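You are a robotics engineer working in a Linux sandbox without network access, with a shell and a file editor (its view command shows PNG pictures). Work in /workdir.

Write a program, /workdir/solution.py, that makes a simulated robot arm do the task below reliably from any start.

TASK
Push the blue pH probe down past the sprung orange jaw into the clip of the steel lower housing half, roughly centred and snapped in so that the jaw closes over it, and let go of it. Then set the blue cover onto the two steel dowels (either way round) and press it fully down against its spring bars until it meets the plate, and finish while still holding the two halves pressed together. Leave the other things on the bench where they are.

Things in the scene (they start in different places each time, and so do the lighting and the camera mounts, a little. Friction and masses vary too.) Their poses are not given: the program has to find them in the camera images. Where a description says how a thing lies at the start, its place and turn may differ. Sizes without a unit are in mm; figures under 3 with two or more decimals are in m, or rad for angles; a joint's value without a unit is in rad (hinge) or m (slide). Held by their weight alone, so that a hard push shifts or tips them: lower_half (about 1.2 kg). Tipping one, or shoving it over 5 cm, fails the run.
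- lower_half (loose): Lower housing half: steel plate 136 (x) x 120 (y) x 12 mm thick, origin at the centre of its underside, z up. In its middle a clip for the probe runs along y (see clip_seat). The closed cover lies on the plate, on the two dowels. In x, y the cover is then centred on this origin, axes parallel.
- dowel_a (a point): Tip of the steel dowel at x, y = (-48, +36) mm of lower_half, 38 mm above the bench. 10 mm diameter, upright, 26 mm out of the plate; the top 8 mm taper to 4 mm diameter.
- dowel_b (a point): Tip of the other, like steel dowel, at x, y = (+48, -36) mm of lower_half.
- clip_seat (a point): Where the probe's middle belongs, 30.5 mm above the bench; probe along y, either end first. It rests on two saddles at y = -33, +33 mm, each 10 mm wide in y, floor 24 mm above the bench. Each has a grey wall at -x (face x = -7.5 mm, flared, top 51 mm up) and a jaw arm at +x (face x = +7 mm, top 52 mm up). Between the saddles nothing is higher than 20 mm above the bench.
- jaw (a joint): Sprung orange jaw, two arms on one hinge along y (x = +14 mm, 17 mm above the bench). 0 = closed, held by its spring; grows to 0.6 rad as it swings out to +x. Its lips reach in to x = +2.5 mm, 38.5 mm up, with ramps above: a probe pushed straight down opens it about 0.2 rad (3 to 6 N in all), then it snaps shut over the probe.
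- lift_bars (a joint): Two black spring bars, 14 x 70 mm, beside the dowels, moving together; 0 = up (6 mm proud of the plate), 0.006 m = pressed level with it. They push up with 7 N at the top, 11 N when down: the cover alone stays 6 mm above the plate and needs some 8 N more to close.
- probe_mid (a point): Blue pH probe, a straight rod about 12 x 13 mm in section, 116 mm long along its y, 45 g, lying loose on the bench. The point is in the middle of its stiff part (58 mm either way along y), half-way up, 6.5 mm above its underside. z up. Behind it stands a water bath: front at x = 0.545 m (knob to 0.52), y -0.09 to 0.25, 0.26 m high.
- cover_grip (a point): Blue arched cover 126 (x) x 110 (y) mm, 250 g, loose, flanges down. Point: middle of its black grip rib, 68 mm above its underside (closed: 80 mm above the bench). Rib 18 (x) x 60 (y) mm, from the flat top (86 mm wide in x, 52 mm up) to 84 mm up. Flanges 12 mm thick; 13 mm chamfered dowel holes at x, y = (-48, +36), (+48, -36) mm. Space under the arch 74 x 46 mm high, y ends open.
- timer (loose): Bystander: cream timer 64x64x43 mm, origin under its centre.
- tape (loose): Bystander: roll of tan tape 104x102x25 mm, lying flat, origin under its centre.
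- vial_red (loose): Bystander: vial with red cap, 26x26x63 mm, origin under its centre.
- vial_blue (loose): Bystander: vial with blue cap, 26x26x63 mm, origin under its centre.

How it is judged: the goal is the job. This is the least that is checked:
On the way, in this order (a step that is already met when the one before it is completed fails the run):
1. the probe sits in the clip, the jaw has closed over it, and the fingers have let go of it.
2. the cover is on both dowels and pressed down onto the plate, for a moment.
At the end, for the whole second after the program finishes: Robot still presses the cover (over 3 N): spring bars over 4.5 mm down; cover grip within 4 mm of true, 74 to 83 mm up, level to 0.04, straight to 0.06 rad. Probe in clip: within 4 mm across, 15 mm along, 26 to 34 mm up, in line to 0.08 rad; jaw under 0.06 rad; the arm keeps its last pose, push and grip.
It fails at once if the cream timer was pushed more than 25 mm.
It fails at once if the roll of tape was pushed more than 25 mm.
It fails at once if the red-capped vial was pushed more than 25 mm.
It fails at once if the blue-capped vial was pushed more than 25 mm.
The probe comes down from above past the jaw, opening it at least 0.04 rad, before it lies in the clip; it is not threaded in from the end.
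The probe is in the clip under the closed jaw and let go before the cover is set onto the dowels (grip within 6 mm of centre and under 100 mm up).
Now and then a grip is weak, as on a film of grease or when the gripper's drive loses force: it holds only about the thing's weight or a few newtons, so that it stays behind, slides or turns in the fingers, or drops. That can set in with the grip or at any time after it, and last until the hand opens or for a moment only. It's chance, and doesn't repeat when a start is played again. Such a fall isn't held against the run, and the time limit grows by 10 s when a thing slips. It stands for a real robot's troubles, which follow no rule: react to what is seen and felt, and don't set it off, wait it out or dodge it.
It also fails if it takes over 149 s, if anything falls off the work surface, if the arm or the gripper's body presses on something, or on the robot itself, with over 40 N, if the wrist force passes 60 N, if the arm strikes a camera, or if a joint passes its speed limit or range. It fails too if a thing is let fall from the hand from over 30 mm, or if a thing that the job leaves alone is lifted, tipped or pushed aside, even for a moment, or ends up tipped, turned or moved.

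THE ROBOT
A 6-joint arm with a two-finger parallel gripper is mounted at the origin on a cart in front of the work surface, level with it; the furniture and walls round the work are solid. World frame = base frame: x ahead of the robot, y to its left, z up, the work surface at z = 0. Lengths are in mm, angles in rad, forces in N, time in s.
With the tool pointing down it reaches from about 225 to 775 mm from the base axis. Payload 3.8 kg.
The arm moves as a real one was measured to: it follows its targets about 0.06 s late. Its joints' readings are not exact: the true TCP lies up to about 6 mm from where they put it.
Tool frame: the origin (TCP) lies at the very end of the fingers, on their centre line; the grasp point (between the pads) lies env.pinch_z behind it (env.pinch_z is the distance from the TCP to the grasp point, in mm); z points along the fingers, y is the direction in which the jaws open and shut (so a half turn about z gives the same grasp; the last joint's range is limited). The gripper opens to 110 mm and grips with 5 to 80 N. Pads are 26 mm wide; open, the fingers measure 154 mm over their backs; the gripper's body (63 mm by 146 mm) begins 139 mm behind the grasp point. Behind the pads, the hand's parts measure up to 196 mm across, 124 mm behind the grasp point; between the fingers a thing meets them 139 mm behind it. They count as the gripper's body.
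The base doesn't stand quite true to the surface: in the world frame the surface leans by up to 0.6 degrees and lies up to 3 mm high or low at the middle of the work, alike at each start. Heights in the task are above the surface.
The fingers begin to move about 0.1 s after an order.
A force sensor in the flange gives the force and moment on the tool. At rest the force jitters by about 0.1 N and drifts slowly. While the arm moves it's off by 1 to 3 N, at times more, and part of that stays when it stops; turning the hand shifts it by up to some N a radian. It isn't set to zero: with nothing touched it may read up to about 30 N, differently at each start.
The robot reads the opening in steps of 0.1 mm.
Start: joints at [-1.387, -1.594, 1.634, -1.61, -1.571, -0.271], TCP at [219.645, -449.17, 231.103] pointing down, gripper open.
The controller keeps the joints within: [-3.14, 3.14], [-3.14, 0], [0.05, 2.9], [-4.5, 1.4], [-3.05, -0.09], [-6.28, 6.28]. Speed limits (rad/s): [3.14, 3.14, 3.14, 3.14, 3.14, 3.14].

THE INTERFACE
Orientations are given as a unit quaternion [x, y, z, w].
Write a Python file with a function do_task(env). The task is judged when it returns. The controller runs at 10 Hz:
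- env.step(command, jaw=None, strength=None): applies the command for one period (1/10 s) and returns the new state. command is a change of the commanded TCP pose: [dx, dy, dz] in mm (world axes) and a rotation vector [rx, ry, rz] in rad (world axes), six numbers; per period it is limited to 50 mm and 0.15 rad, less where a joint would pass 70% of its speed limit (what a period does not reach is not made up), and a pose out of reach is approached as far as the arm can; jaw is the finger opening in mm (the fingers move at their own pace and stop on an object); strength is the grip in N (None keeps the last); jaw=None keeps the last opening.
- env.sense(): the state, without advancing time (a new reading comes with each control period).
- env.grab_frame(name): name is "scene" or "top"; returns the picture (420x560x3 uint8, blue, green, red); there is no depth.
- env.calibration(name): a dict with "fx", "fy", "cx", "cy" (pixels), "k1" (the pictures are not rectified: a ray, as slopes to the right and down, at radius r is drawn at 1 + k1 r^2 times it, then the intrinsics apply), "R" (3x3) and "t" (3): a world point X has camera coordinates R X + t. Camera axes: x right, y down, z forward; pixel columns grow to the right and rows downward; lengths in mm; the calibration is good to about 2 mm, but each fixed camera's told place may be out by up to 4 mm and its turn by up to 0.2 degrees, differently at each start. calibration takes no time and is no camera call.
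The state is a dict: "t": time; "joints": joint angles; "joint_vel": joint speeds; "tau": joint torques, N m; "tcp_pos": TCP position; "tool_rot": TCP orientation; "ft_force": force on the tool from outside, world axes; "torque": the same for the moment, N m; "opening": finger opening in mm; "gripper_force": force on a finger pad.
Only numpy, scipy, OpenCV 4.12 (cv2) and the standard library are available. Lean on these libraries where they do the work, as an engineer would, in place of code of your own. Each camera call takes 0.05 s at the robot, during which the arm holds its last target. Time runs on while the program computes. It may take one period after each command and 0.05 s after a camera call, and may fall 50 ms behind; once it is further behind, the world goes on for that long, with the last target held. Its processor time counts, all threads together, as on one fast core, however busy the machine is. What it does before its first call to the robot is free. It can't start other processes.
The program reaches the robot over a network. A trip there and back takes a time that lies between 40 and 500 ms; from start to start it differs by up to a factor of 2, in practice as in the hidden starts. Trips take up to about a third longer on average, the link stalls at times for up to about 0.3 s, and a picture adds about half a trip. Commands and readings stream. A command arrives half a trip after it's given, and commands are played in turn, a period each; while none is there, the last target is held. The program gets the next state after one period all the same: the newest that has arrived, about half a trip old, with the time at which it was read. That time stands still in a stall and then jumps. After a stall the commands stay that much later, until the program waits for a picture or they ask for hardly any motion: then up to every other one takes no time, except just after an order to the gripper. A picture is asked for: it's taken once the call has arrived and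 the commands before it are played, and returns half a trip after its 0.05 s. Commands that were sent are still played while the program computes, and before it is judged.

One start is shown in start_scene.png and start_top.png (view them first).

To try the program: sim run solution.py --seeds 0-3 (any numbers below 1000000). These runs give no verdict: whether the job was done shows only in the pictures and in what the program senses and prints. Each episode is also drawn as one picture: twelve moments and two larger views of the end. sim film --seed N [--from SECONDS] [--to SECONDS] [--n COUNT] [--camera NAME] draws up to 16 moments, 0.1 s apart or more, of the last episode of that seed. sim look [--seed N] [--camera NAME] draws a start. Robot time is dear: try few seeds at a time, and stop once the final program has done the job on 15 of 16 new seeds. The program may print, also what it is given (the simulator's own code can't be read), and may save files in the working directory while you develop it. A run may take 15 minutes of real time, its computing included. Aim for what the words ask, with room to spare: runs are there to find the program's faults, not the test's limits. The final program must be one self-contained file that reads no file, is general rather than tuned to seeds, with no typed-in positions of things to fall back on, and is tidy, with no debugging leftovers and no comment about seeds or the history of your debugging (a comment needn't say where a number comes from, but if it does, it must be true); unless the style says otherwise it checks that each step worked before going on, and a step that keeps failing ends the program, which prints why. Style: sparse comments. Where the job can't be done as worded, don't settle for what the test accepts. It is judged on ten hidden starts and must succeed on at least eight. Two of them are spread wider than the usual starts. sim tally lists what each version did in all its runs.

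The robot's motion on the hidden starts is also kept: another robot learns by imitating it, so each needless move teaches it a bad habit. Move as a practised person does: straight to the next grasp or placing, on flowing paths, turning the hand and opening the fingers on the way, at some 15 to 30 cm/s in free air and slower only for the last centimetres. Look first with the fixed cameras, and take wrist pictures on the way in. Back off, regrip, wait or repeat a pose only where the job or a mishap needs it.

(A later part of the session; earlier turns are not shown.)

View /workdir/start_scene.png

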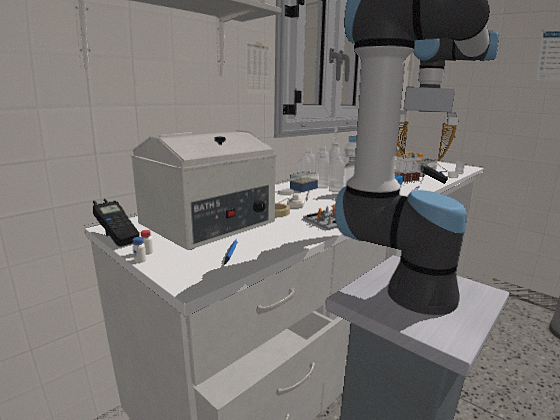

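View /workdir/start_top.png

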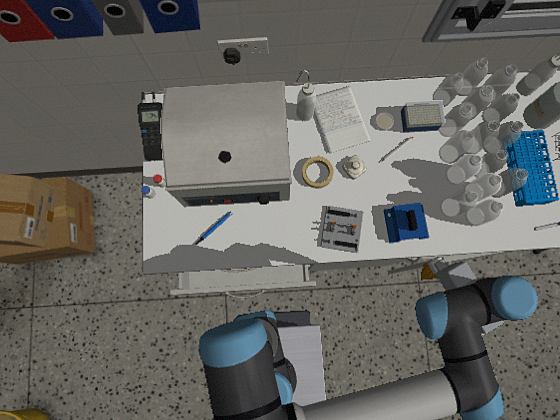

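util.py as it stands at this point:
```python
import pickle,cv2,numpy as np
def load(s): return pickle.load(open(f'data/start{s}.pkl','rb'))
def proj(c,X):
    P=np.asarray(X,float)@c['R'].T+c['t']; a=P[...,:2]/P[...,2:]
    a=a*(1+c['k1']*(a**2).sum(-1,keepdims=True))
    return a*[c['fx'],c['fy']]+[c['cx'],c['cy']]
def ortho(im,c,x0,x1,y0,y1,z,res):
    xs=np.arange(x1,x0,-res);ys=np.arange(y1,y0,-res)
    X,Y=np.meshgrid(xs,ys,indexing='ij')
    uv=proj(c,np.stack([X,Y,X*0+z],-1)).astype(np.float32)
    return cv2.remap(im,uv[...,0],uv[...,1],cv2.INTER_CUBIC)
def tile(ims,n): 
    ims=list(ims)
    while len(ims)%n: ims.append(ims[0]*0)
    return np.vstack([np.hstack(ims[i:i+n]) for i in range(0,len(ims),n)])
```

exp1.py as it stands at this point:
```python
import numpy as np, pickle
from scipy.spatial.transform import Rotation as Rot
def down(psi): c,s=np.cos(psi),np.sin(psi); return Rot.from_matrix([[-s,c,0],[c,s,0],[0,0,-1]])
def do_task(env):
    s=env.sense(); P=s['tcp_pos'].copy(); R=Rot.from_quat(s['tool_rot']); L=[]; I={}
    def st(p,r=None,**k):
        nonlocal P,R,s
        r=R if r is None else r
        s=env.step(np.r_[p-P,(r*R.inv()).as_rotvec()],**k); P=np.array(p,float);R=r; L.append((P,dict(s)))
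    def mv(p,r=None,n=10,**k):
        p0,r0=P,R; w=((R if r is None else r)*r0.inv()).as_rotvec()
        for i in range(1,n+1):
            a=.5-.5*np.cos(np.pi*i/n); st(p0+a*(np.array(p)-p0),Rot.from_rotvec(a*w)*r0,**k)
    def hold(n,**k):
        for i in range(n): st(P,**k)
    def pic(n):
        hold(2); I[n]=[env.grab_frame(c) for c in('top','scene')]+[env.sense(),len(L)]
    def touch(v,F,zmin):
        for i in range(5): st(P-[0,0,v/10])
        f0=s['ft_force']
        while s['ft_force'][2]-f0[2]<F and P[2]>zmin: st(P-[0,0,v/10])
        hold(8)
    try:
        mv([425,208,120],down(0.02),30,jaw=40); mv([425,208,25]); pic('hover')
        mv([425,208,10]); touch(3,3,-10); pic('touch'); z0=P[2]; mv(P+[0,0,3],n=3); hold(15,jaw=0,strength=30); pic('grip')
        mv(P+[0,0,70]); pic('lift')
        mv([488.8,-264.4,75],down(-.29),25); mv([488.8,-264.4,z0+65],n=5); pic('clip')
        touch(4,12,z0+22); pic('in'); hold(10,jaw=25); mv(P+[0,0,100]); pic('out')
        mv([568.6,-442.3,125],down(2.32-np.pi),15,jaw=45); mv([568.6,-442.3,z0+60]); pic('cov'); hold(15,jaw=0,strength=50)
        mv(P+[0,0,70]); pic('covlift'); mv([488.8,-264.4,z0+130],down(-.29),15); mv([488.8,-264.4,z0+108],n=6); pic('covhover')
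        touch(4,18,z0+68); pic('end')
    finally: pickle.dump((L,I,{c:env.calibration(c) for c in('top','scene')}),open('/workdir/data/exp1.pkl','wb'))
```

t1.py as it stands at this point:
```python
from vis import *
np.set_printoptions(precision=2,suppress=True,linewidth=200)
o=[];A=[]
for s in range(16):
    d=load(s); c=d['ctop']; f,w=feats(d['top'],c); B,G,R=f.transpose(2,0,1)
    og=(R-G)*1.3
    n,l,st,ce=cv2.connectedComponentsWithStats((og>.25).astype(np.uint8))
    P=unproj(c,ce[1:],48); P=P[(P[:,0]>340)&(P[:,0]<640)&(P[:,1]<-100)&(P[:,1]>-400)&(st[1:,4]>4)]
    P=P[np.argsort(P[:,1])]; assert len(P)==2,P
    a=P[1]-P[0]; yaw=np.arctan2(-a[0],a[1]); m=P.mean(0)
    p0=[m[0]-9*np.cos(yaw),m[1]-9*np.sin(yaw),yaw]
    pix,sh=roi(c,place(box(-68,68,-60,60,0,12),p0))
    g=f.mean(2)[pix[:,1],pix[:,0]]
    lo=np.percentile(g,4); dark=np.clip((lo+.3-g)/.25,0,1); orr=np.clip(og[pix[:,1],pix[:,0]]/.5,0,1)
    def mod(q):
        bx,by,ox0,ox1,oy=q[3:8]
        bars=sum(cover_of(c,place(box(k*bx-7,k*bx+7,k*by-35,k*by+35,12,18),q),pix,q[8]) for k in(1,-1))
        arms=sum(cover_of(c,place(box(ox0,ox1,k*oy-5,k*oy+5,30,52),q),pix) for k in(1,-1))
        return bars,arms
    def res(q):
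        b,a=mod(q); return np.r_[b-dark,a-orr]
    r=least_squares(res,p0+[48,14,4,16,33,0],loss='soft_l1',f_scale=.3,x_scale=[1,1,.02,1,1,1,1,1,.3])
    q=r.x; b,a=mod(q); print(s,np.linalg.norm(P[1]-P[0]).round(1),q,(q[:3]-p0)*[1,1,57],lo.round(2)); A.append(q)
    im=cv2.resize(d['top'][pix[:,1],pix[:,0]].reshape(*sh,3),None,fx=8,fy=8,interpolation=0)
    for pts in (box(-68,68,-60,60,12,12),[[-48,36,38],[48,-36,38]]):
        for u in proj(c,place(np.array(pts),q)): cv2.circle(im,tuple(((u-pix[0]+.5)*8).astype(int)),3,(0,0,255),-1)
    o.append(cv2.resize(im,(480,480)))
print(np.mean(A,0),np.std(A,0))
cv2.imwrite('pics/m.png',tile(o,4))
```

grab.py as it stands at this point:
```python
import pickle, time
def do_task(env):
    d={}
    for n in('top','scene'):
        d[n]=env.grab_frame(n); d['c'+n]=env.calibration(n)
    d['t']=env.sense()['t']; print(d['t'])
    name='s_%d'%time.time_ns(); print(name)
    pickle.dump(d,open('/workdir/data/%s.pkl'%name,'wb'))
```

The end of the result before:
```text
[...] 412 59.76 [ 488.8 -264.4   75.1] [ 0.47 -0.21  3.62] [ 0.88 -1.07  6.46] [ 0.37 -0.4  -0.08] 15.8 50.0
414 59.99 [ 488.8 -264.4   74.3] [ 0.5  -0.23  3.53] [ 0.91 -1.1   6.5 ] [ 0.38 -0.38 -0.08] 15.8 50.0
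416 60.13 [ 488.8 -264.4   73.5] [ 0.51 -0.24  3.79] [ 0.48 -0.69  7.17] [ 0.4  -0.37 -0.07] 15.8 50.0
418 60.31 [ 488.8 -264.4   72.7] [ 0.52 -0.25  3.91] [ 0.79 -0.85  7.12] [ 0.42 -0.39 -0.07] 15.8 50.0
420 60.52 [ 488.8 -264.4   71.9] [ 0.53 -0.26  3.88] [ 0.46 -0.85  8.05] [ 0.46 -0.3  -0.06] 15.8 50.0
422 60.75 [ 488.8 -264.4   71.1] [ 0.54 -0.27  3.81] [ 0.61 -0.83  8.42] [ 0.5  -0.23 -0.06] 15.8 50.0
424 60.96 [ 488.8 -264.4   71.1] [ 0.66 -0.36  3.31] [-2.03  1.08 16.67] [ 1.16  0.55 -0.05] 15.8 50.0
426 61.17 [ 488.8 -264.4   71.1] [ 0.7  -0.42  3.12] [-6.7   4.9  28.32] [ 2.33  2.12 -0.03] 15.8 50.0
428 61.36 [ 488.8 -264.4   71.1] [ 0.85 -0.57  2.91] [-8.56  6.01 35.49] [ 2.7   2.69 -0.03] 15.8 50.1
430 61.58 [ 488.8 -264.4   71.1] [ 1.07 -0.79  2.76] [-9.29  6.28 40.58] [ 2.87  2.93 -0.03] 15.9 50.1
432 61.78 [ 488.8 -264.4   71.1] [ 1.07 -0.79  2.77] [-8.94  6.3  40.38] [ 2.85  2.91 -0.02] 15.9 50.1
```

```bash
cd /workdir; python3 - <<'E'
from util import *
L,I,C=pickle.load(open('data/exp1.pkl','rb'))
o=[]
for k,v in I.items():
    P=v[2]['tcp_pos']; r=[]
    for im,c in zip(v[:2],(C['top'],C['scene'])):
        u=proj(c,P); a=u.round().astype(int); z=cv2.resize(im[a[1]-45:a[1]+35,a[0]-45:a[0]+45],None,fx=5,fy=5,interpolation=0)
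        cv2.drawMarker(z,tuple(((u-a+45.5)*5).astype(int)),(0,255,0),0,10); cv2.putText(z,k,(5,20),0,.7,(0,0,255),2); r.append(z)
    o.append(np.hstack(r))
cv2.imwrite('pics/m.png',tile(o[:1]+o[2:],2))
E
```

View /workdir/pics/m.png

View /workdir/pics/film_19_2.png

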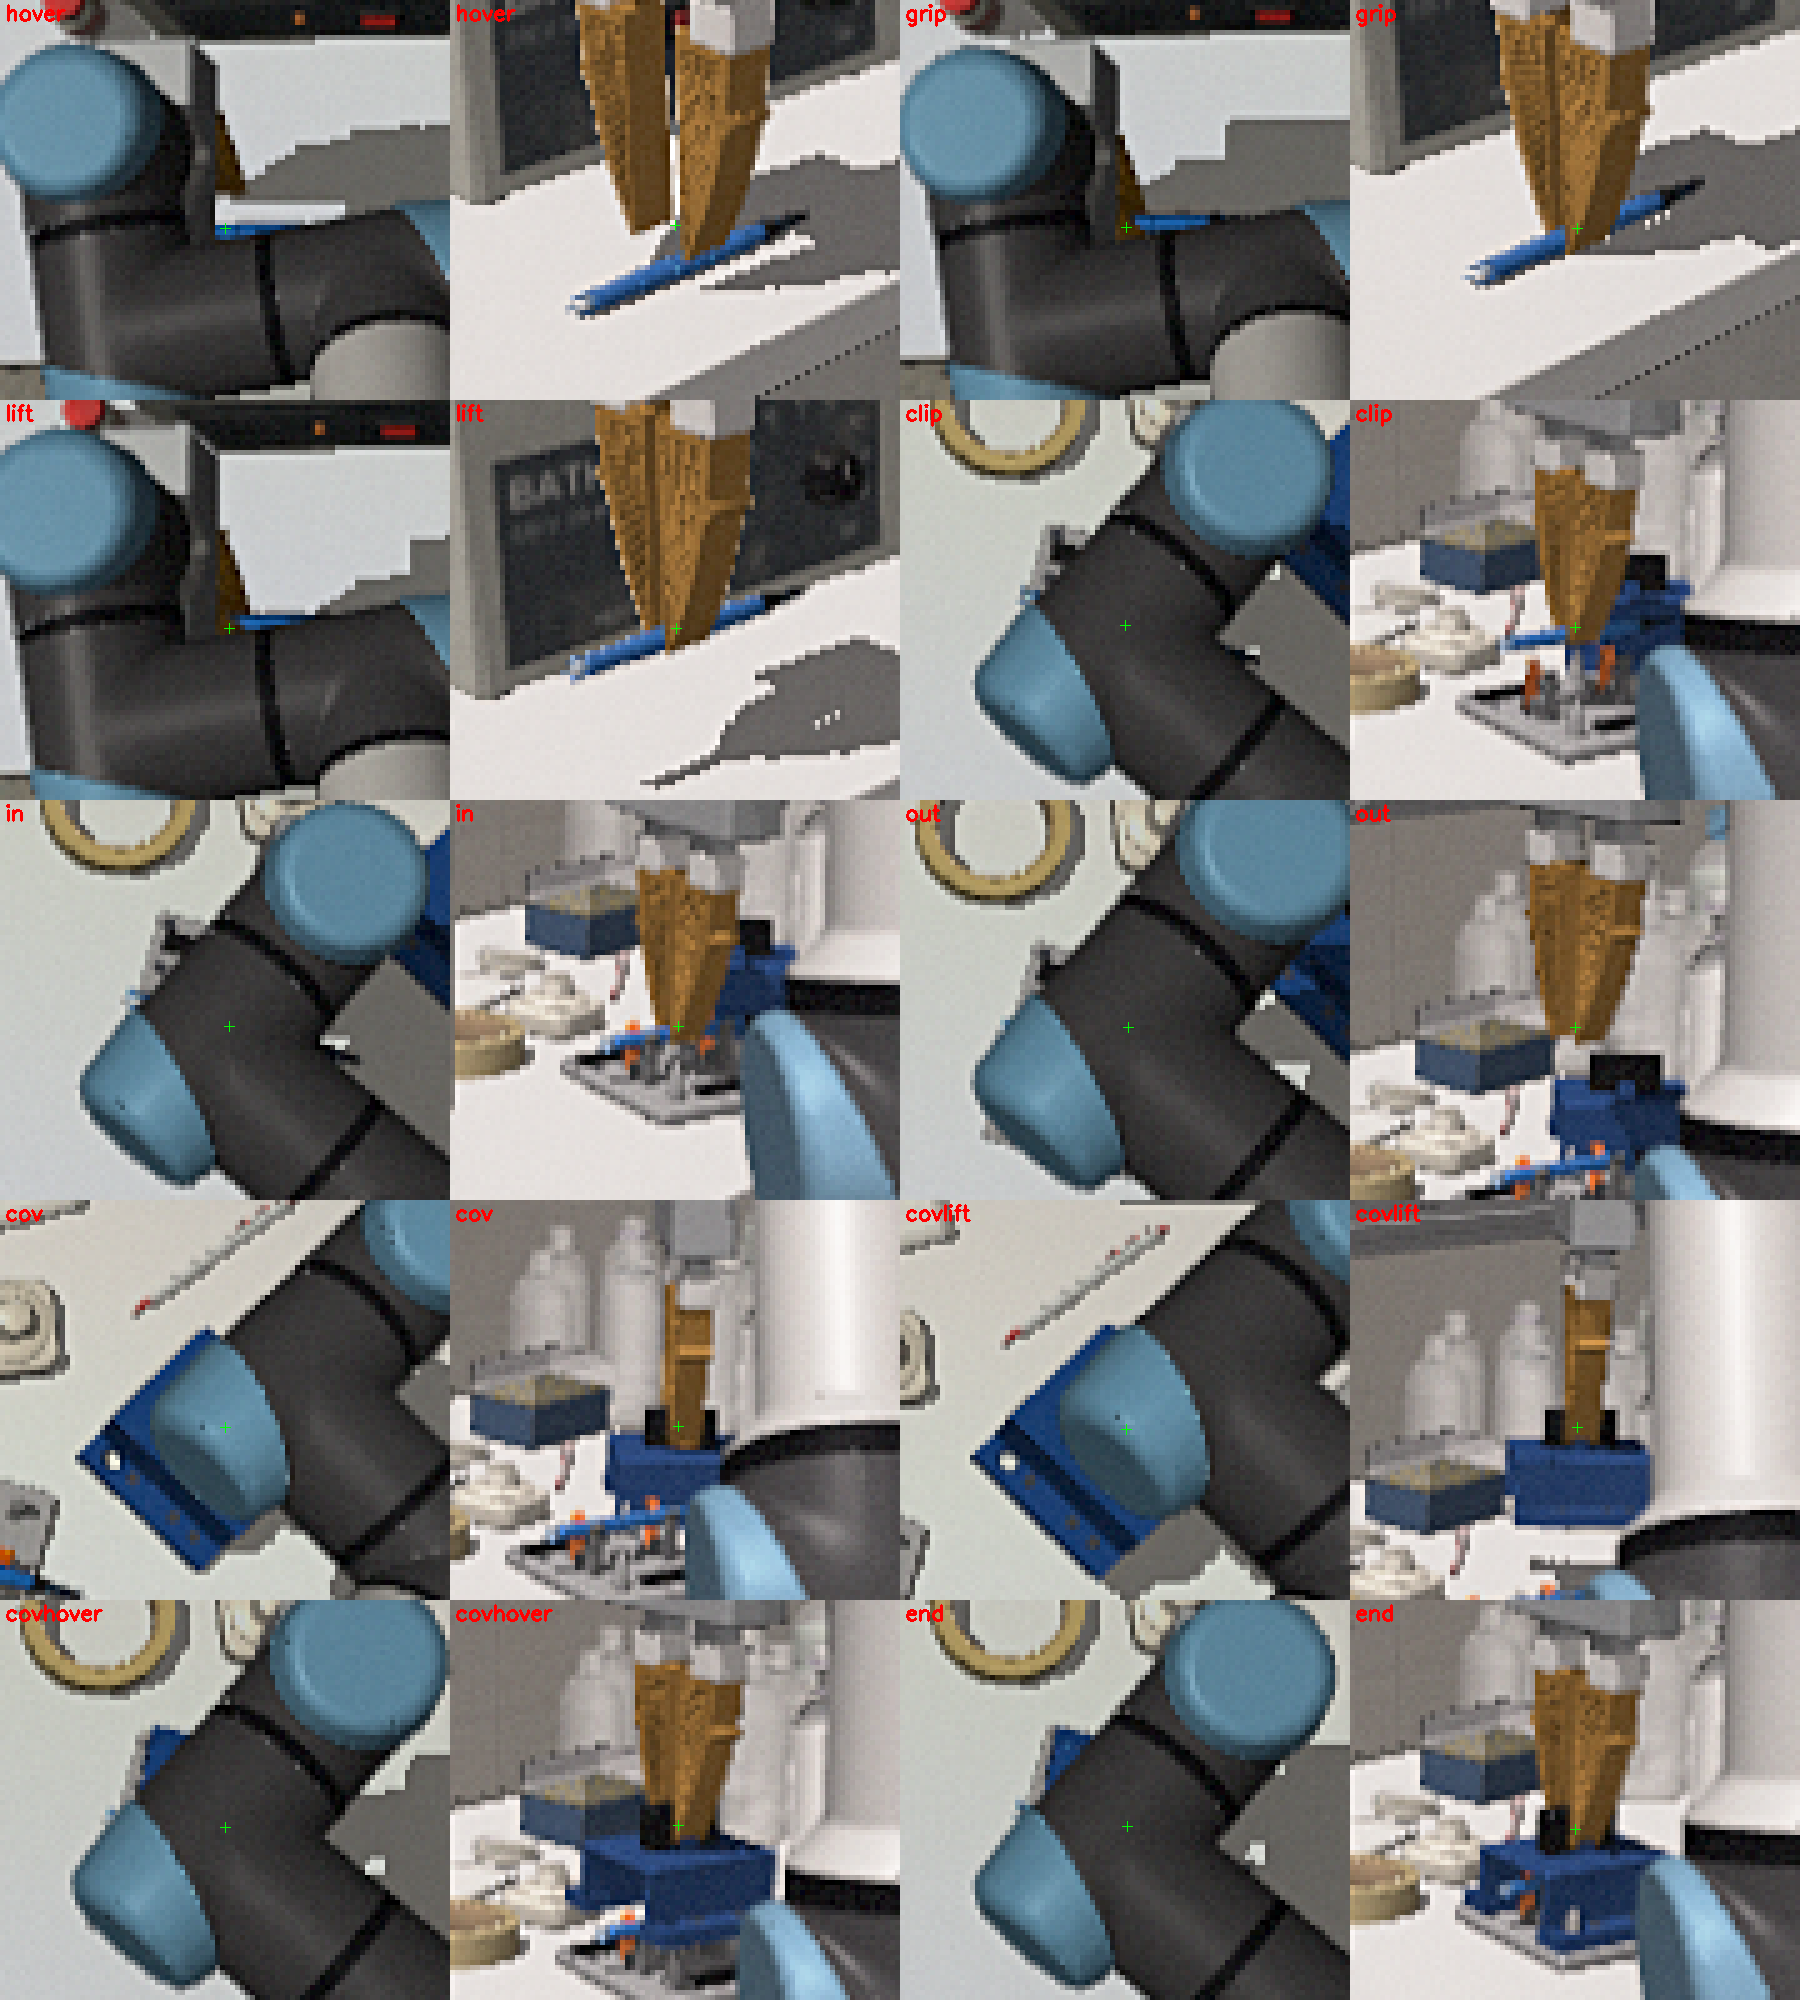

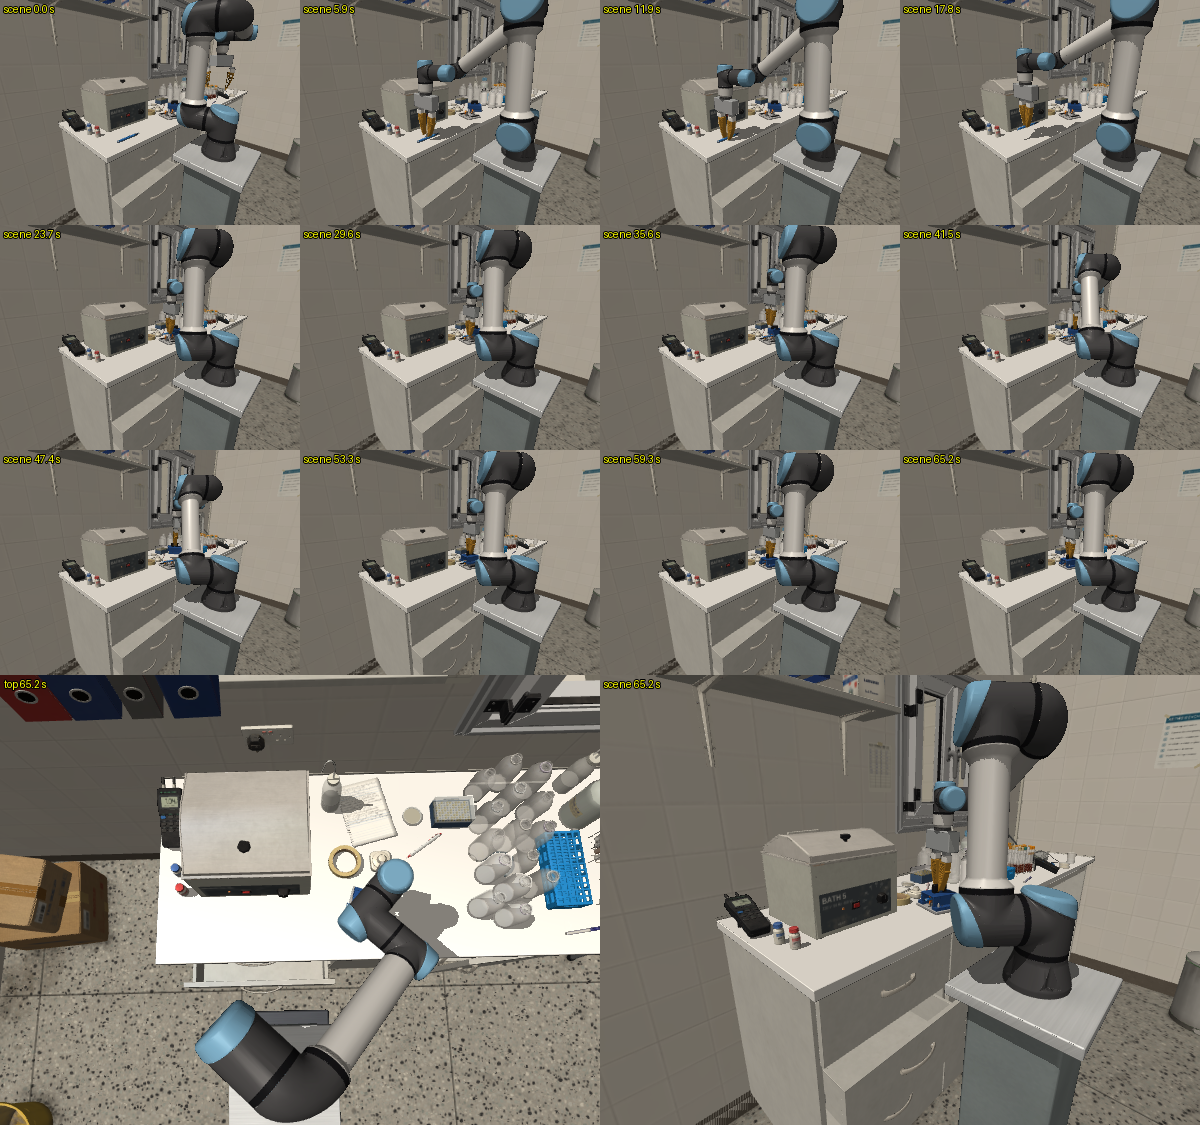

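```bash
cd /workdir; cat > part_vision.py <<'E'
"""Snap the pH probe into its clip, then press the cover onto the dowels.

The parts are found by fitting their models to the top camera's picture. The few millimetres
by which camera and arm disagree are then felt out at each contact and carried forward.
Units are mm, rad, N and s. A flat pose is (x, y, yaw).
"""
import itertools

import cv2
import numpy as np
from scipy.optimize import least_squares
from scipy.spatial.transform import Rotation

DT = 0.1
UP = np.array([0.0, 0.0, 1.0])


def box(x0, x1, y0, y1, z0, z1):
    return np.array(list(itertools.product((x0, x1), (y0, y1), (z0, z1))), float)


PLATE = box(-68, 68, -60, 60, 0, 12)
BARS = [box(41, 55, -17, 53, 12, 18), box(-55, -41, -53, 17, 12, 18)]
JAW_ARMS = [box(4.4, 10.4, y - 5, y + 5, 30, 52) for y in (-33, 33)]
SHELL = [box(33, 63, -55, 55, 0, 12), box(-63, -33, -55, 55, 0, 12), box(37, 43, -55, 55, 0, 52),
         box(-43, -37, -55, 55, 0, 52), box(-43, 43, -55, 55, 46, 52)]
RIB = box(-9, 9, -30, 30, 52, 84)
BATH = [((545, -90, 0), (900, 250, 260)), ((520, -30, 40), (545, 30, 130))]
WORK_AREA = ((335, -620), (720, 400))


class Failure(Exception):
    """The job cannot go on."""


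class Mishap(Exception):
    """A step went wrong and may be tried again."""


def across(yaw):
    return np.array([np.cos(yaw), np.sin(yaw), 0.0])


def along(yaw):
    return np.array([-np.sin(yaw), np.cos(yaw), 0.0])


def place(points, pose, z=0.0):
    return np.asarray(points) @ np.array([across(pose[2]), along(pose[2]), UP]) + [pose[0], pose[1], z]


def half_turn_near(yaw, reference):
    return reference + (yaw - reference + np.pi / 2) % np.pi - np.pi / 2


# ---------------------------------------------------------------- seeing

class View:
    """One picture, white-balanced on the bench, with its camera's geometry."""

    def __init__(self, image, calibration):
        c = calibration
        self.R, self.t = np.asarray(c["R"]), np.asarray(c["t"])
        self.K = np.array([[c["fx"], 0, c["cx"]], [0, c["fy"], c["cy"]], [0, 0, 1]])
        self.k1 = c["k1"]
        grid = np.mgrid[370:530:10, -500:300:10, 0:1].reshape(3, -1).T
        u, v = self.project(grid).round().astype(int).T
        bench = image[v, u].astype(np.float32)
        white = np.median(bench[bench.sum(1) >= np.median(bench.sum(1))], axis=0)
        b, g, r = cv2.split(image / white)
        self.grey = (b + g + r) / 3
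        self.blue = (b - r) / (b + r + 0.15)
        self.orange = (r - g) / (r + g + 0.15)
        # The arm's pale blue caps hold much more green than the blue parts do.
        self.part_blue = (self.blue > 0.2) & (b - g > 0.55 * (g - r)) & (b - r > 0.1)

    def project(self, points):
        p = np.asarray(points, float) @ self.R.T + self.t
        slope = p[..., :2] / p[..., 2:]
        slope = slope * (1 + self.k1 * (slope ** 2).sum(-1, keepdims=True))
        return slope @ self.K[:2, :2] + self.K[:2, 2]

    def to_plane(self, pixels, z):
        pixels = np.asarray(pixels, float).reshape(-1, 1, 2)
        slope = cv2.undistortPoints(pixels, self.K, np.array([self.k1, 0, 0, 0]))[:, 0]
        rays = np.c_[slope, np.ones(len(slope))] @ self.R
        eye = -self.R.T @ self.t
        return eye + rays * (z - eye[2]) / rays[:, 2:]

    def window(self, points, margin=4):
        uv = self.project(points)
        size = self.grey.shape[::-1]
        u0, v0 = np.clip(uv.min(0) - margin, 0, size).astype(int)
        u1, v1 = np.clip(uv.max(0) + margin + 1, 0, size).astype(int)
        return np.mgrid[u0:u1, v0:v1].reshape(2, -1).T

    def draw(self, solids, pose, pixels, z=0.0, grow=-0.35):
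        """How much of each pixel the convex solids cover, with soft edges."""
        distance = np.full(len(pixels), np.inf)
        for solid in solids:
            uv = self.project(place(solid, pose, z))
            hull = uv[cv2.convexHull(uv.astype(np.float32), returnPoints=False)[:, 0]]
            edge = np.roll(hull, -1, 0) - hull
            normal = np.c_[edge[:, 1], -edge[:, 0]] / np.linalg.norm(edge, axis=1)[:, None]
            distance = np.minimum(distance, (normal @ pixels.T - (hull * normal).sum(1)[:, None]).max(0))
        return np.clip(0.5 - (distance - grow) / 1.5, 0, 1)

    def blobs(self, mask, z, smallest, largest):
        """The pixels of each blob over the work area, and their places at height z."""
        count, labels, stats, centres = cv2.connectedComponentsWithStats(mask.astype(np.uint8))
        xy = self.to_plane(centres, z)[:, :2]
        for i in range(1, count):
            inside = np.all(xy[i] > WORK_AREA[0]) and np.all(xy[i] < WORK_AREA[1])
            if inside and smallest <= stats[i, cv2.CC_STAT_AREA] <= largest:
                pixels = np.argwhere(labels == i)[:, ::-1]
                yield pixels, self.to_plane(pixels, z)


def at(image, pixels):
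    return image[pixels[:, 1], pixels[:, 0]]


def refine(residual, pose):
    fit = least_squares(residual, pose, loss="soft_l1", f_scale=0.25, x_scale=[1, 1, 0.02],
                        ftol=1e-4, max_nfev=15)
    return fit.x, np.abs(fit.fun).sum()


def find_plate(view):
    """Guess from the two orange jaw arms, then fit them together with the black bars."""
    spots = [points.mean(0) for _, points in view.blobs(view.orange > 0.14, 45, 4, 45)]
    best, least = None, 1.0
    for a, b in itertools.permutations(spots, 2):
        if abs(np.linalg.norm(b - a) - 66) > 7:
            continue
        yaw = np.arctan2(a[0] - b[0], b[1] - a[1])
        guess = np.r_[((a + b) / 2 - 7 * across(yaw))[:2], yaw]
        pixels = view.window(place(PLATE, guess), 0)
        grey = at(view.grey, pixels)
        black = np.clip((np.percentile(grey, 4) + 0.3 - grey) / 0.25, 0, 1)
        orange = at(view.orange, pixels)
        orange = np.clip(orange / (0.7 * orange.max()), 0, 1)
        pose, _ = refine(lambda q: np.r_[view.draw(BARS, q, pixels) - black,
                                         view.draw(JAW_ARMS, q, pixels, grow=0) - orange], guess)
        bars = view.draw(BARS, pose, pixels)
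        jaw = view.draw(JAW_ARMS, pose, pixels, grow=0)
        # The bars fit a half turn too, but only off the jaw arms.
        misfit = 2 - (bars @ black) / bars.sum() - (jaw @ orange) / jaw.sum()
        if misfit < least:
            best, least = pose, misfit
    return best


def find_cover(view, z=0.0):
    """Fit the blue outline and the black rib of an upright cover standing at height z."""
    best, least = None, 0.3
    mask = cv2.morphologyEx(view.part_blue.astype(np.uint8), cv2.MORPH_CLOSE, np.ones((3, 3)))
    for blob, points in view.blobs(mask, z + 35, 500, 2200):
        centre = points.mean(0)[:2]
        pixels = view.window(place(box(-80, 80, -80, 80, 0, 50), (*centre, 0), z), 0)
        blue = np.clip(at(view.blue, pixels) / np.median(at(view.blue, blob)), 0, 1)

        def residual(q):
            return view.draw(SHELL, q, pixels, z) * (1 - view.draw([RIB], q, pixels, z)) - blue

        guess = min((np.r_[centre, yaw] for yaw in np.arange(0, np.pi, 0.2)),
                    key=lambda q: np.abs(residual(q)).sum())
        pose, _ = refine(residual, guess)
        near = view.draw(SHELL + [RIB], pose, pixels, z, grow=2) > 0
        misfit = np.abs(residual(pose))[near].sum() / near.sum()
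        if misfit < least:
            best, least = pose, misfit
    return best


def find_probe(view, z=6.5):
    """The blue streak of the probe's size, with its middle at height z."""
    mask = cv2.morphologyEx(view.part_blue.astype(np.uint8), cv2.MORPH_CLOSE, np.ones((3, 3)))
    best, least = None, 40.0
    for blob, points in view.blobs(mask, z, 40, 260):
        weights = np.clip(at(view.blue, blob), 0.01, None)
        centre = np.average(points, axis=0, weights=weights)
        spread, axes = np.linalg.eigh(np.cov(points[:, :2].T, aweights=weights))
        width, length = np.sqrt(12 * np.abs(spread))
        if width < 20 and abs(length - 110) < least:
            best, least = np.r_[centre[:2], np.arctan2(-axes[0, 1], axes[1, 1])], abs(length - 110)
    return best

E
cat > t3.py <<'E'
from part_vision import *
from util import load,tile
import time
np.set_printoptions(precision=2,suppress=True,linewidth=200)
o=[]
for s in range(16):
    d=load(s); t=time.process_time(); v=View(d['top'],d['ctop']); r=find_plate(v),find_cover(v),find_probe(v); t=time.process_time()-t
    v2=View(d['scene'],d['cscene'])
    print(s,*r,find_probe(v2),round(t,2))
    o.append(np.hstack([(v.part_blue*255+(v.orange>.14)*128)[120:420,130:560],(v2.part_blue*255+(v2.orange>.14)*128)[120:420,200:500]]).astype(np.uint8))
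cv2.imwrite('pics/m.png',tile(o[:15],3))
E
OMP_NUM_THREADS=1 python3 t3.py
```

View /workdir/pics/m.png

```text
0 [ 490.28 -268.03   -0.34] [ 469.14 -486.42    0.17] [413.57 267.    -0.74] None 0.06
1 [ 434.04 -225.23    0.31] [ 584.9  -356.77    0.84] [457.77 206.83  -0.71] None 0.07
2 [ 488.83 -264.34   -0.29] [ 568.67 -442.27    2.32] [425.12 209.75  -0.01] [416.44 215.18   0.01] 0.06
3 [ 480.52 -301.86    0.06] [ 552.61 -453.7     0.13] [457.07  81.02   0.92] [468.31  77.69   0.92] 0.06
4 [ 473.74 -278.48   -0.3 ] [ 455.39 -450.24    0.3 ] [454.25  19.53  -0.56] None 0.06
5 [ 481.31 -260.83   -0.15] [ 537.92 -450.14    0.39] [520.69 225.2   -0.05] None 0.06
6 [ 468.94 -167.78   -0.09] [ 472.04 -357.31    2.04] [522.03 239.22  -0.2 ] None 0.05
7 [ 476.31 -175.81   -0.19] [ 537.68 -378.45    0.54] [518.05 240.28  -0.58] None 0.05
8 [ 436.76 -214.21    0.2 ] [ 489.01 -415.24    0.49] [420.86 119.73  -0.07] [432.53 109.63  -0.05] 0.07
9 [ 442.99 -300.06    0.19] [ 511.93 -460.02    0.73] [412.69 277.34  -0.71] None 0.06
10 [ 477.31 -174.3    -0.25] [ 454.54 -378.44    0.63] [420.18  48.92   0.91] [428.64  38.04   0.91] 0.05
11 [ 453.68 -221.96   -0.33] [ 456.92 -472.44    0.39] [391.08 155.5    0.28] [396.73 153.09   0.29] 0.06
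12 [ 438.57 -273.38   -0.23] [ 612.95 -309.07    0.1 ] [486.95  92.92  -0.18] [490.55  88.17  -0.15] 0.06
13 [ 541.82 -169.14   -0.17] [ 418.28 -386.78    1.67] [422.61 313.37  -0.74] None 0.06
14 [ 434.38 -250.83    0.25] [ 549.45 -399.8     2.17] [514.52 246.18  -0.73] None 0.06
15 [ 462.32 -163.89   -0.32] [ 463.18 -401.3     2.76] [434.37  30.97   0.79] [430.13  27.73   0.79] 0.06
```

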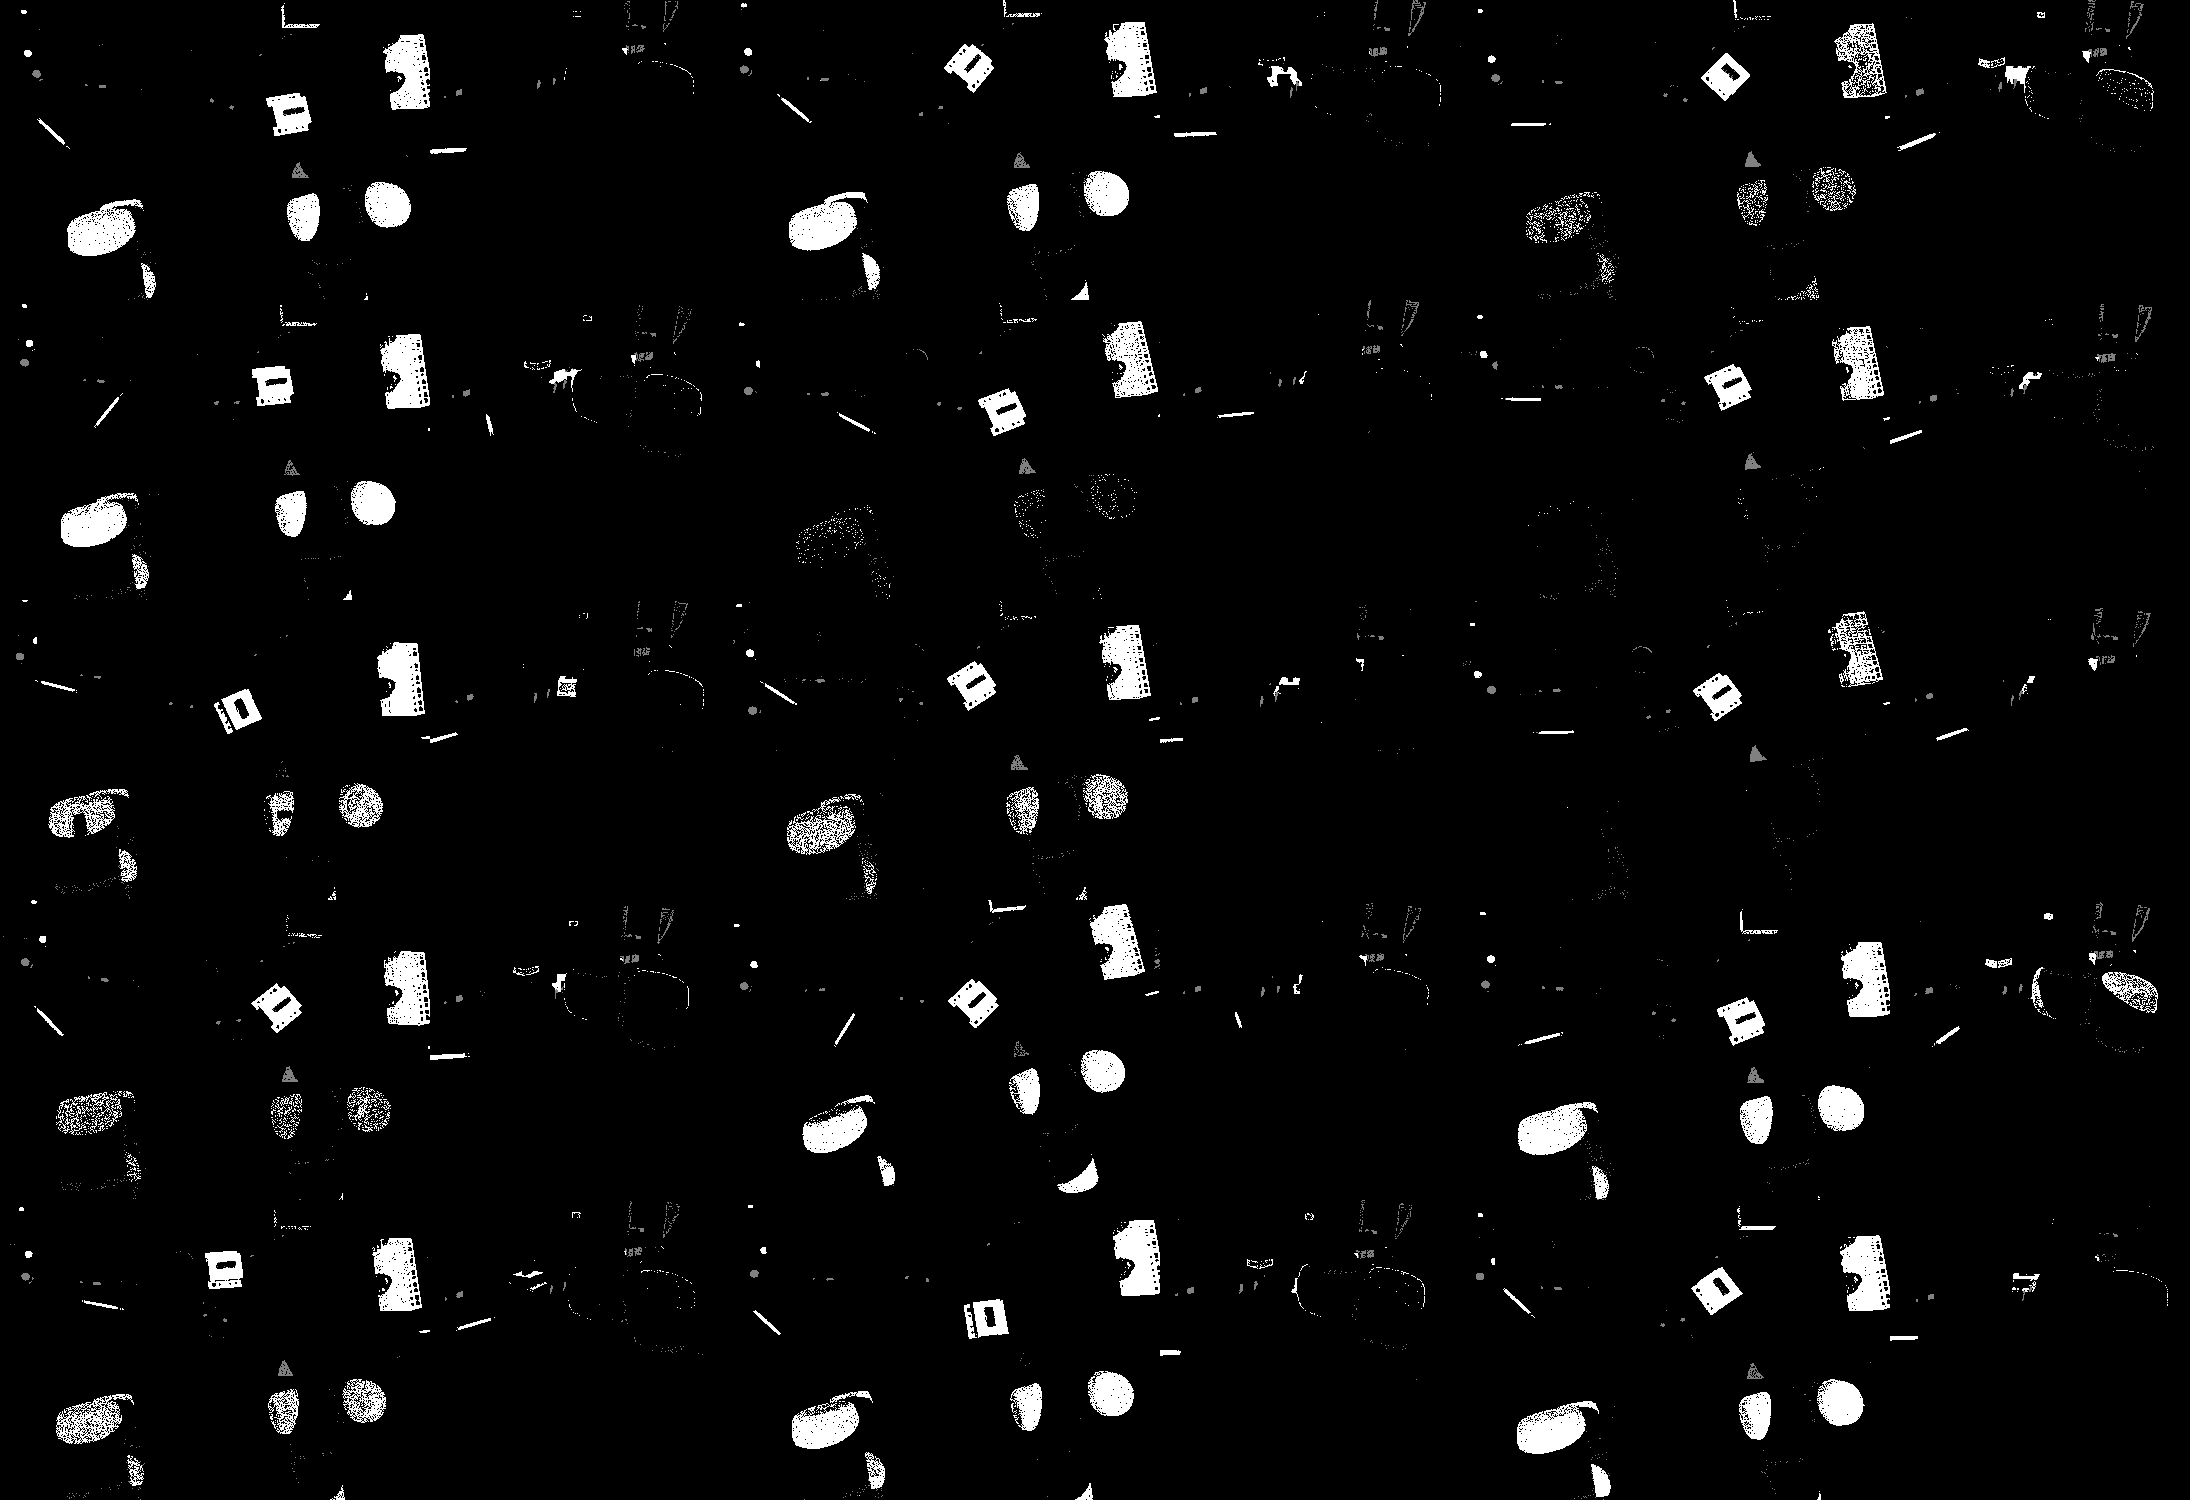

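```bash
cd /workdir; cat > part_arm.py <<'E'

# ---------------------------------------------------------------- moving

def pointing_down(yaw, lean=0.0):
    """Hand with its jaws along across(yaw), its body leaning towards -across(yaw)."""
    upright = Rotation.from_matrix(np.array([along(yaw), across(yaw), -UP]).T)
    return Rotation.from_rotvec(-lean * along(yaw)) * upright


def rounded(waypoints, radius):
    """Densely sampled path through the waypoints, its corners cut by parabolas."""
    w = np.array(waypoints, float)
    w = w[np.r_[True, np.linalg.norm(np.diff(w, axis=0), axis=1) > 1e-6]]
    if len(w) < 2:
        return np.vstack([w, w + 1e-3 * UP])
    t = np.linspace(0, 1, 30)[:, None]
    points = [w[:1]]
    for i in range(1, len(w) - 1):
        ends = []
        for j in (i - 1, i + 1):
            leg = np.linalg.norm(w[j] - w[i])
            share = 0.95 if j in (0, len(w) - 1) else 0.49
            ends.append(w[i] + (w[j] - w[i]) * min(share, radius / leg))
        points.append((1 - t) ** 2 * ends[0] + 2 * t * (1 - t) * w[i] + t ** 2 * ends[1])
    points = np.vstack(points + [w[-1:]])
    s = np.r_[0, np.cumsum(np.linalg.norm(np.diff(points, axis=0), axis=1))]
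    even = np.linspace(0, s[-1], int(np.clip(s[-1], 12, 400)))
    return np.column_stack([np.interp(even, s, c) for c in points.T])


class Arm:
    SPEED, ACCELERATION, TURN_RATE = 280.0, 550.0, 1.2

    def __init__(self, env):
        self.env = env
        self.state = env.sense()
        self.target = np.array(self.state["tcp_pos"], float)
        self.rotation = Rotation.from_quat(self.state["tool_rot"])
        self.recent = [self.state]
        self.zero = np.zeros(6)
        self.cameras = {name: env.calibration(name) for name in ("top", "scene")}

    @property
    def position(self):
        return np.asarray(self.state["tcp_pos"])

    @property
    def opening(self):
        return self.state["opening"]

    @property
    def yaw(self):
        x, y, _ = self.rotation.apply([0, 1, 0])
        return np.arctan2(y, x)

    def wrench(self, readings=1):
        return np.mean([np.r_[s["ft_force"], s["torque"]] for s in self.recent[-readings:]], axis=0) - self.zero

    def tare(self, readings=3):
        self.zero = self.zero + self.wrench(readings)

    def look(self, name):
        view = View(self.env.grab_frame(name), self.cameras[name])
        self.state = self.env.sense()
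        return view

    def step(self, target=None, rotation=None, jaw=None, strength=None):
        target = self.target if target is None else np.array(target, float)
        rotation = self.rotation if rotation is None else rotation
        command = np.r_[target - self.target, (rotation * self.rotation.inv()).as_rotvec()]
        self.state = self.env.step(command, jaw=jaw, strength=strength)
        self.target, self.rotation = target, rotation
        self.recent = self.recent[-19:] + [self.state]

    def plan(self, waypoints, rotation=None, turn=(0.0, 1.0), radius=60.0):
        """The path from here, and the hand's turn at each point, made between two shares of the way."""
        path = rounded([self.target, *waypoints], radius)
        total = ((self.rotation if rotation is None else rotation) * self.rotation.inv()).as_rotvec()
        share = np.clip((np.linspace(0, 1, len(path)) - turn[0]) / (turn[1] - turn[0]), 0, 1)
        return path, np.outer(share ** 2 * (3 - 2 * share), total)

    def follow(self, plan, jaw=None, watch=None, end_speed=0.0, speed=SPEED):
        path, turns = plan
        steps = np.diff(path, axis=0)
        ds = np.linalg.norm(steps, axis=1)
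        bend = np.linalg.norm(np.diff(steps / ds[:, None], axis=0), axis=1) / ds[1:]
        spin = np.linalg.norm(np.diff(turns, axis=0), axis=1)[1:] / ds[1:]
        v = np.minimum(np.sqrt(self.ACCELERATION / (bend + 1e-9)), self.TURN_RATE / (spin + 1e-9))
        v = np.r_[0, np.minimum(v, speed), end_speed]
        for i in range(len(ds)):
            v[i + 1] = min(v[i + 1], np.sqrt(v[i] ** 2 + 2 * self.ACCELERATION * ds[i]))
        for i in reversed(range(len(ds))):
            v[i] = min(v[i], np.sqrt(v[i + 1] ** 2 + 1.4 * self.ACCELERATION * ds[i]))
        t = np.r_[0, np.cumsum(2 * ds / (v[1:] + v[:-1]))]
        ticks = np.linspace(0, t[-1], int(np.ceil(t[-1] / DT)) + 1)[1:]
        poses = np.column_stack([np.interp(ticks, t, c) for c in np.c_[path, turns].T])
        start = self.rotation
        for pose in poses:
            self.step(pose[:3], Rotation.from_rotvec(pose[3:]) * start, jaw=jaw)
            if watch:
                watch()

E
cat > log.py <<'E'

_do=do_task
def do_task(env):
    import pickle,time,traceback
    L=[];I=[];M=[]
    class E:
        pinch_z=env.pinch_z; P=np.array(env.sense()['tcp_pos'])
        def step(s,c,jaw=None,strength=None):
            r=env.step(c,jaw=jaw,strength=strength); E.P=E.P+np.array(c)[:3]; L.append((E.P,dict(r),jaw)); return r
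        def sense(s): return env.sense()
        def calibration(s,n): return env.calibration(n)
        def grab_frame(s,n):
            r=env.grab_frame(n); I.append((n,r,len(L),env.sense())); return r
    def note(*a):
        M.append((len(L),a)); print('[%d %.1f]'%(len(L),env.sense()['t']),*[np.round(x,2) if isinstance(x,(np.ndarray,float)) else x for x in a])
    globals()['note']=note
    try: _do(E())
    except Exception: print(traceback.format_exc())
    name='r_%d'%time.time_ns(); print('LOG',name)
    pickle.dump((L,I,M,{c:env.calibration(c) for c in('top','scene')}),open('/workdir/data/%s.pkl'%name,'wb'))
E
cat > run.sh <<'E'
#!/bin/bash
# run.sh program seeds
cat $1 log.py > dev.py; sim run dev.py --seeds $2 | tee last.log
python3 - <<'P'
import re,os
for b in re.split(r'(?=seed \d+: )',open('last.log').read()):
    m=re.match(r'seed (\d+):',b); n=re.search(r'LOG (\S+)',b)
    if m and n: os.rename(f'data/{n[1]}.pkl',f'data/run{m[1]}.pkl')
P
E
chmod +x run.sh
cat > show.py <<'E'
import sys
from util import *
np.set_printoptions(precision=2,suppress=True,linewidth=200,sign=' ',floatmode='fixed')
L,I,M,C=pickle.load(open(f'data/run{sys.argv[1]}.pkl','rb'))
a,b,k=map(int,sys.argv[2:5]); z=L[a][1]
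for i in range(a,min(b,len(L))):
    for j,m in M:
        if j==i: print('---',m[0])
    P,s,j=L[i]
    if (i-a)%k==0: print(i,'%.2f'%s['t'],P,s['tcp_pos'],s['ft_force']-z['ft_force'],s['torque']-z['torque'],j if j is None else round(j,1),'%.1f %.2f'%(s['opening'],s['gripper_force']))
E
cat > e2.py <<'E'
def do_task(env):
    a=Arm(env); v=a.look('top'); pl,co,pr=find_plate(v),find_cover(v),find_probe(v); note(pl,co,pr)
    def hold(n,**k):
        for i in range(n): a.step(**k)
    def touch(F,zmin,lead=2.0,v=4):
        while a.wrench()[2]<F and a.target[2]>zmin:
            t=a.target.copy(); t[2]=min(t[2],max(t[2]-v*DT,a.position[2]-lead)); a.step(t)
    yaw=half_turn_near(pr[2],0); lean=.4; R=pointing_down(yaw,lean); ax=-R.apply(UP)
    g=np.r_[pr[:2],6.5]
    a.follow(a.plan([[440,g[1]-20,110],g+ax*50,g+ax*14],R,(0,.8)),jaw=28); hold(9); a.tare(); a.look('scene'); note('touch')
    touch(3,-5); z=a.position[2]; note('touched',a.position,a.wrench()); a.step(np.r_[a.target[:2],z+.8]); hold(8); note('close')
    for w in np.arange(27,10.5,-1): a.step(a.target-UP*.5*np.sin(lean),jaw=w,strength=20)
    hold(10,jaw=0); a.look('scene'); z0=a.target[2]; note('gripped',a.opening,z0)
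    R=pointing_down(pl[2]); c=np.r_[pl[:2],0]
    a.follow(a.plan([g+ax*90,[440,100,100],[440,pl[1]+30,100],c+UP*100,c+UP*66],R,(.3,.9))); a.look('scene'); note('over',a.opening)
    for off in (-12,-9,-6,-3,0,3,6,9,12):
        a.follow(a.plan([np.r_[a.target[:2],64],c+UP*64+off*across(pl[2])],radius=1)); hold(10); a.tare(); note('off',off)
        while np.linalg.norm(a.wrench()[:3])<2.5 and a.target[2]>40:
            t=a.target.copy(); t[2]=min(t[2],max(t[2]-.4,a.position[2]-2)); a.step(t)
        w=a.wrench(); note('hit',off,a.position[2],w[:3]@across(pl[2]),w[2]); hold(7);w=a.wrench(3); note('rest',a.position[2],w[:3]@across(pl[2]),w[:3]@along(pl[2]),w[2],w[3:])
    a.follow(a.plan([np.r_[a.target[:2],64],c+UP*64],radius=1)); hold(10); a.tare(); note('in')
    while a.wrench()[2]<18 and a.target[2]>15:
        t=a.target.copy(); t[2]=min(t[2],max(t[2]-.5,a.position[2]-2)); x=across(pl[2]); w=a.wrench()
        t+=x*np.clip((a.position-t)@x+.1*(w[:3]@x),-.5,.5); a.step(t)
    hold(8); note('end'); a.look('scene'); hold(8,jaw=24); a.look('scene'); a.follow(a.plan([a.target+UP*80,[400,100,120]])); a.look('scene'); a.look('top')
E
cat part_vision.py part_arm.py e2.py > x.py; ./run.sh x.py 6
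```

```text
seed 6: ran (71.71 s, 0.06 s of it while the program computed)
  peaks (forces smoothed over 0.04 s; joint_speed as a share of its limit): {'wrist_N': 22.71, 'joint_speed': 0.46}
  printed:
    [0 0.4] [ 4.6894e+02 -1.6778e+02 -9.0000e-02] [ 472.04 -357.31    2.04] [ 5.2203e+02  2.3922e+02 -2.0000e-01]
    [47 5.8] touch
    [76 8.7] touched [516.8 240.3  11. ] [-0.84  0.2   3.57 -0.15  0.04 -0.04]
    [85 9.6] close
    [112 12.9] gripped 11.83 8.49
    [143 16.7] over 11.53
    [157 18.1] off -12
    [170 19.4] hit -12 61.01 0.24 4.02
    [177 20.1] rest 60.12 1.09 1.2 12.83 [ 0.37 -0.4   0.  ]
    [190 21.4] off -9
    [206 23.0] hit -9 60.02 0.16 2.74
    [213 23.7] rest 59.09 0.78 0.91 10.88 [ 0.3  -0.33 -0.01]
    [227 25.1] off -6
    [248 27.1] hit -6 58.83 0.58 2.61
    [255 27.9] rest 57.54 2.53 0.64 7.03 [ 0.05 -0.86 -0.07]
    [269 29.3] off -3
    [304 32.8] hit -3 54.05 1.82 2.23
    [311 33.5] rest 52.8 3.68 0.65 4.0 [-0.07 -1.21  0.05]
    [326 35.0] off 0
    [358 38.2] hit 0 54.54 -1.65 2.16
    [365 38.9] rest 52.91 -2.86 -0.11 2.66 [0.12 1.06 0.05]
    [379 40.3] off 3
    [396 42.0] hit 3 59.69 -2.26 2.13
    [403 42.7] rest 58.1 -2.89 0.21 2.94 [0.13 0.94 0.04]
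    [417 44.1] off 6
    [424 44.8] hit 6 63.27 0.66 4.42
    [431 45.5] rest 62.49 1.55 1.03 12.37 [ 0.34 -0.52  0.02]
    [444 46.8] off 9
    [453 47.7] hit 9 62.26 0.74 3.76
    [460 48.4] rest 61.53 1.58 0.9 11.48 [ 0.31 -0.52  0.01]
    [473 49.7] off 12
    [486 51.0] hit 12 61.21 0.91 3.4
    [493 51.7] rest 60.36 2.17 1.47 11.32 [ 0.31 -0.64  0.02]
    [508 53.2] in
    [621 64.5] end
    LOG r_1799214227887727607
seed 6 drawn, picture: /workdir/pics/film_20_6.png
1 run
```

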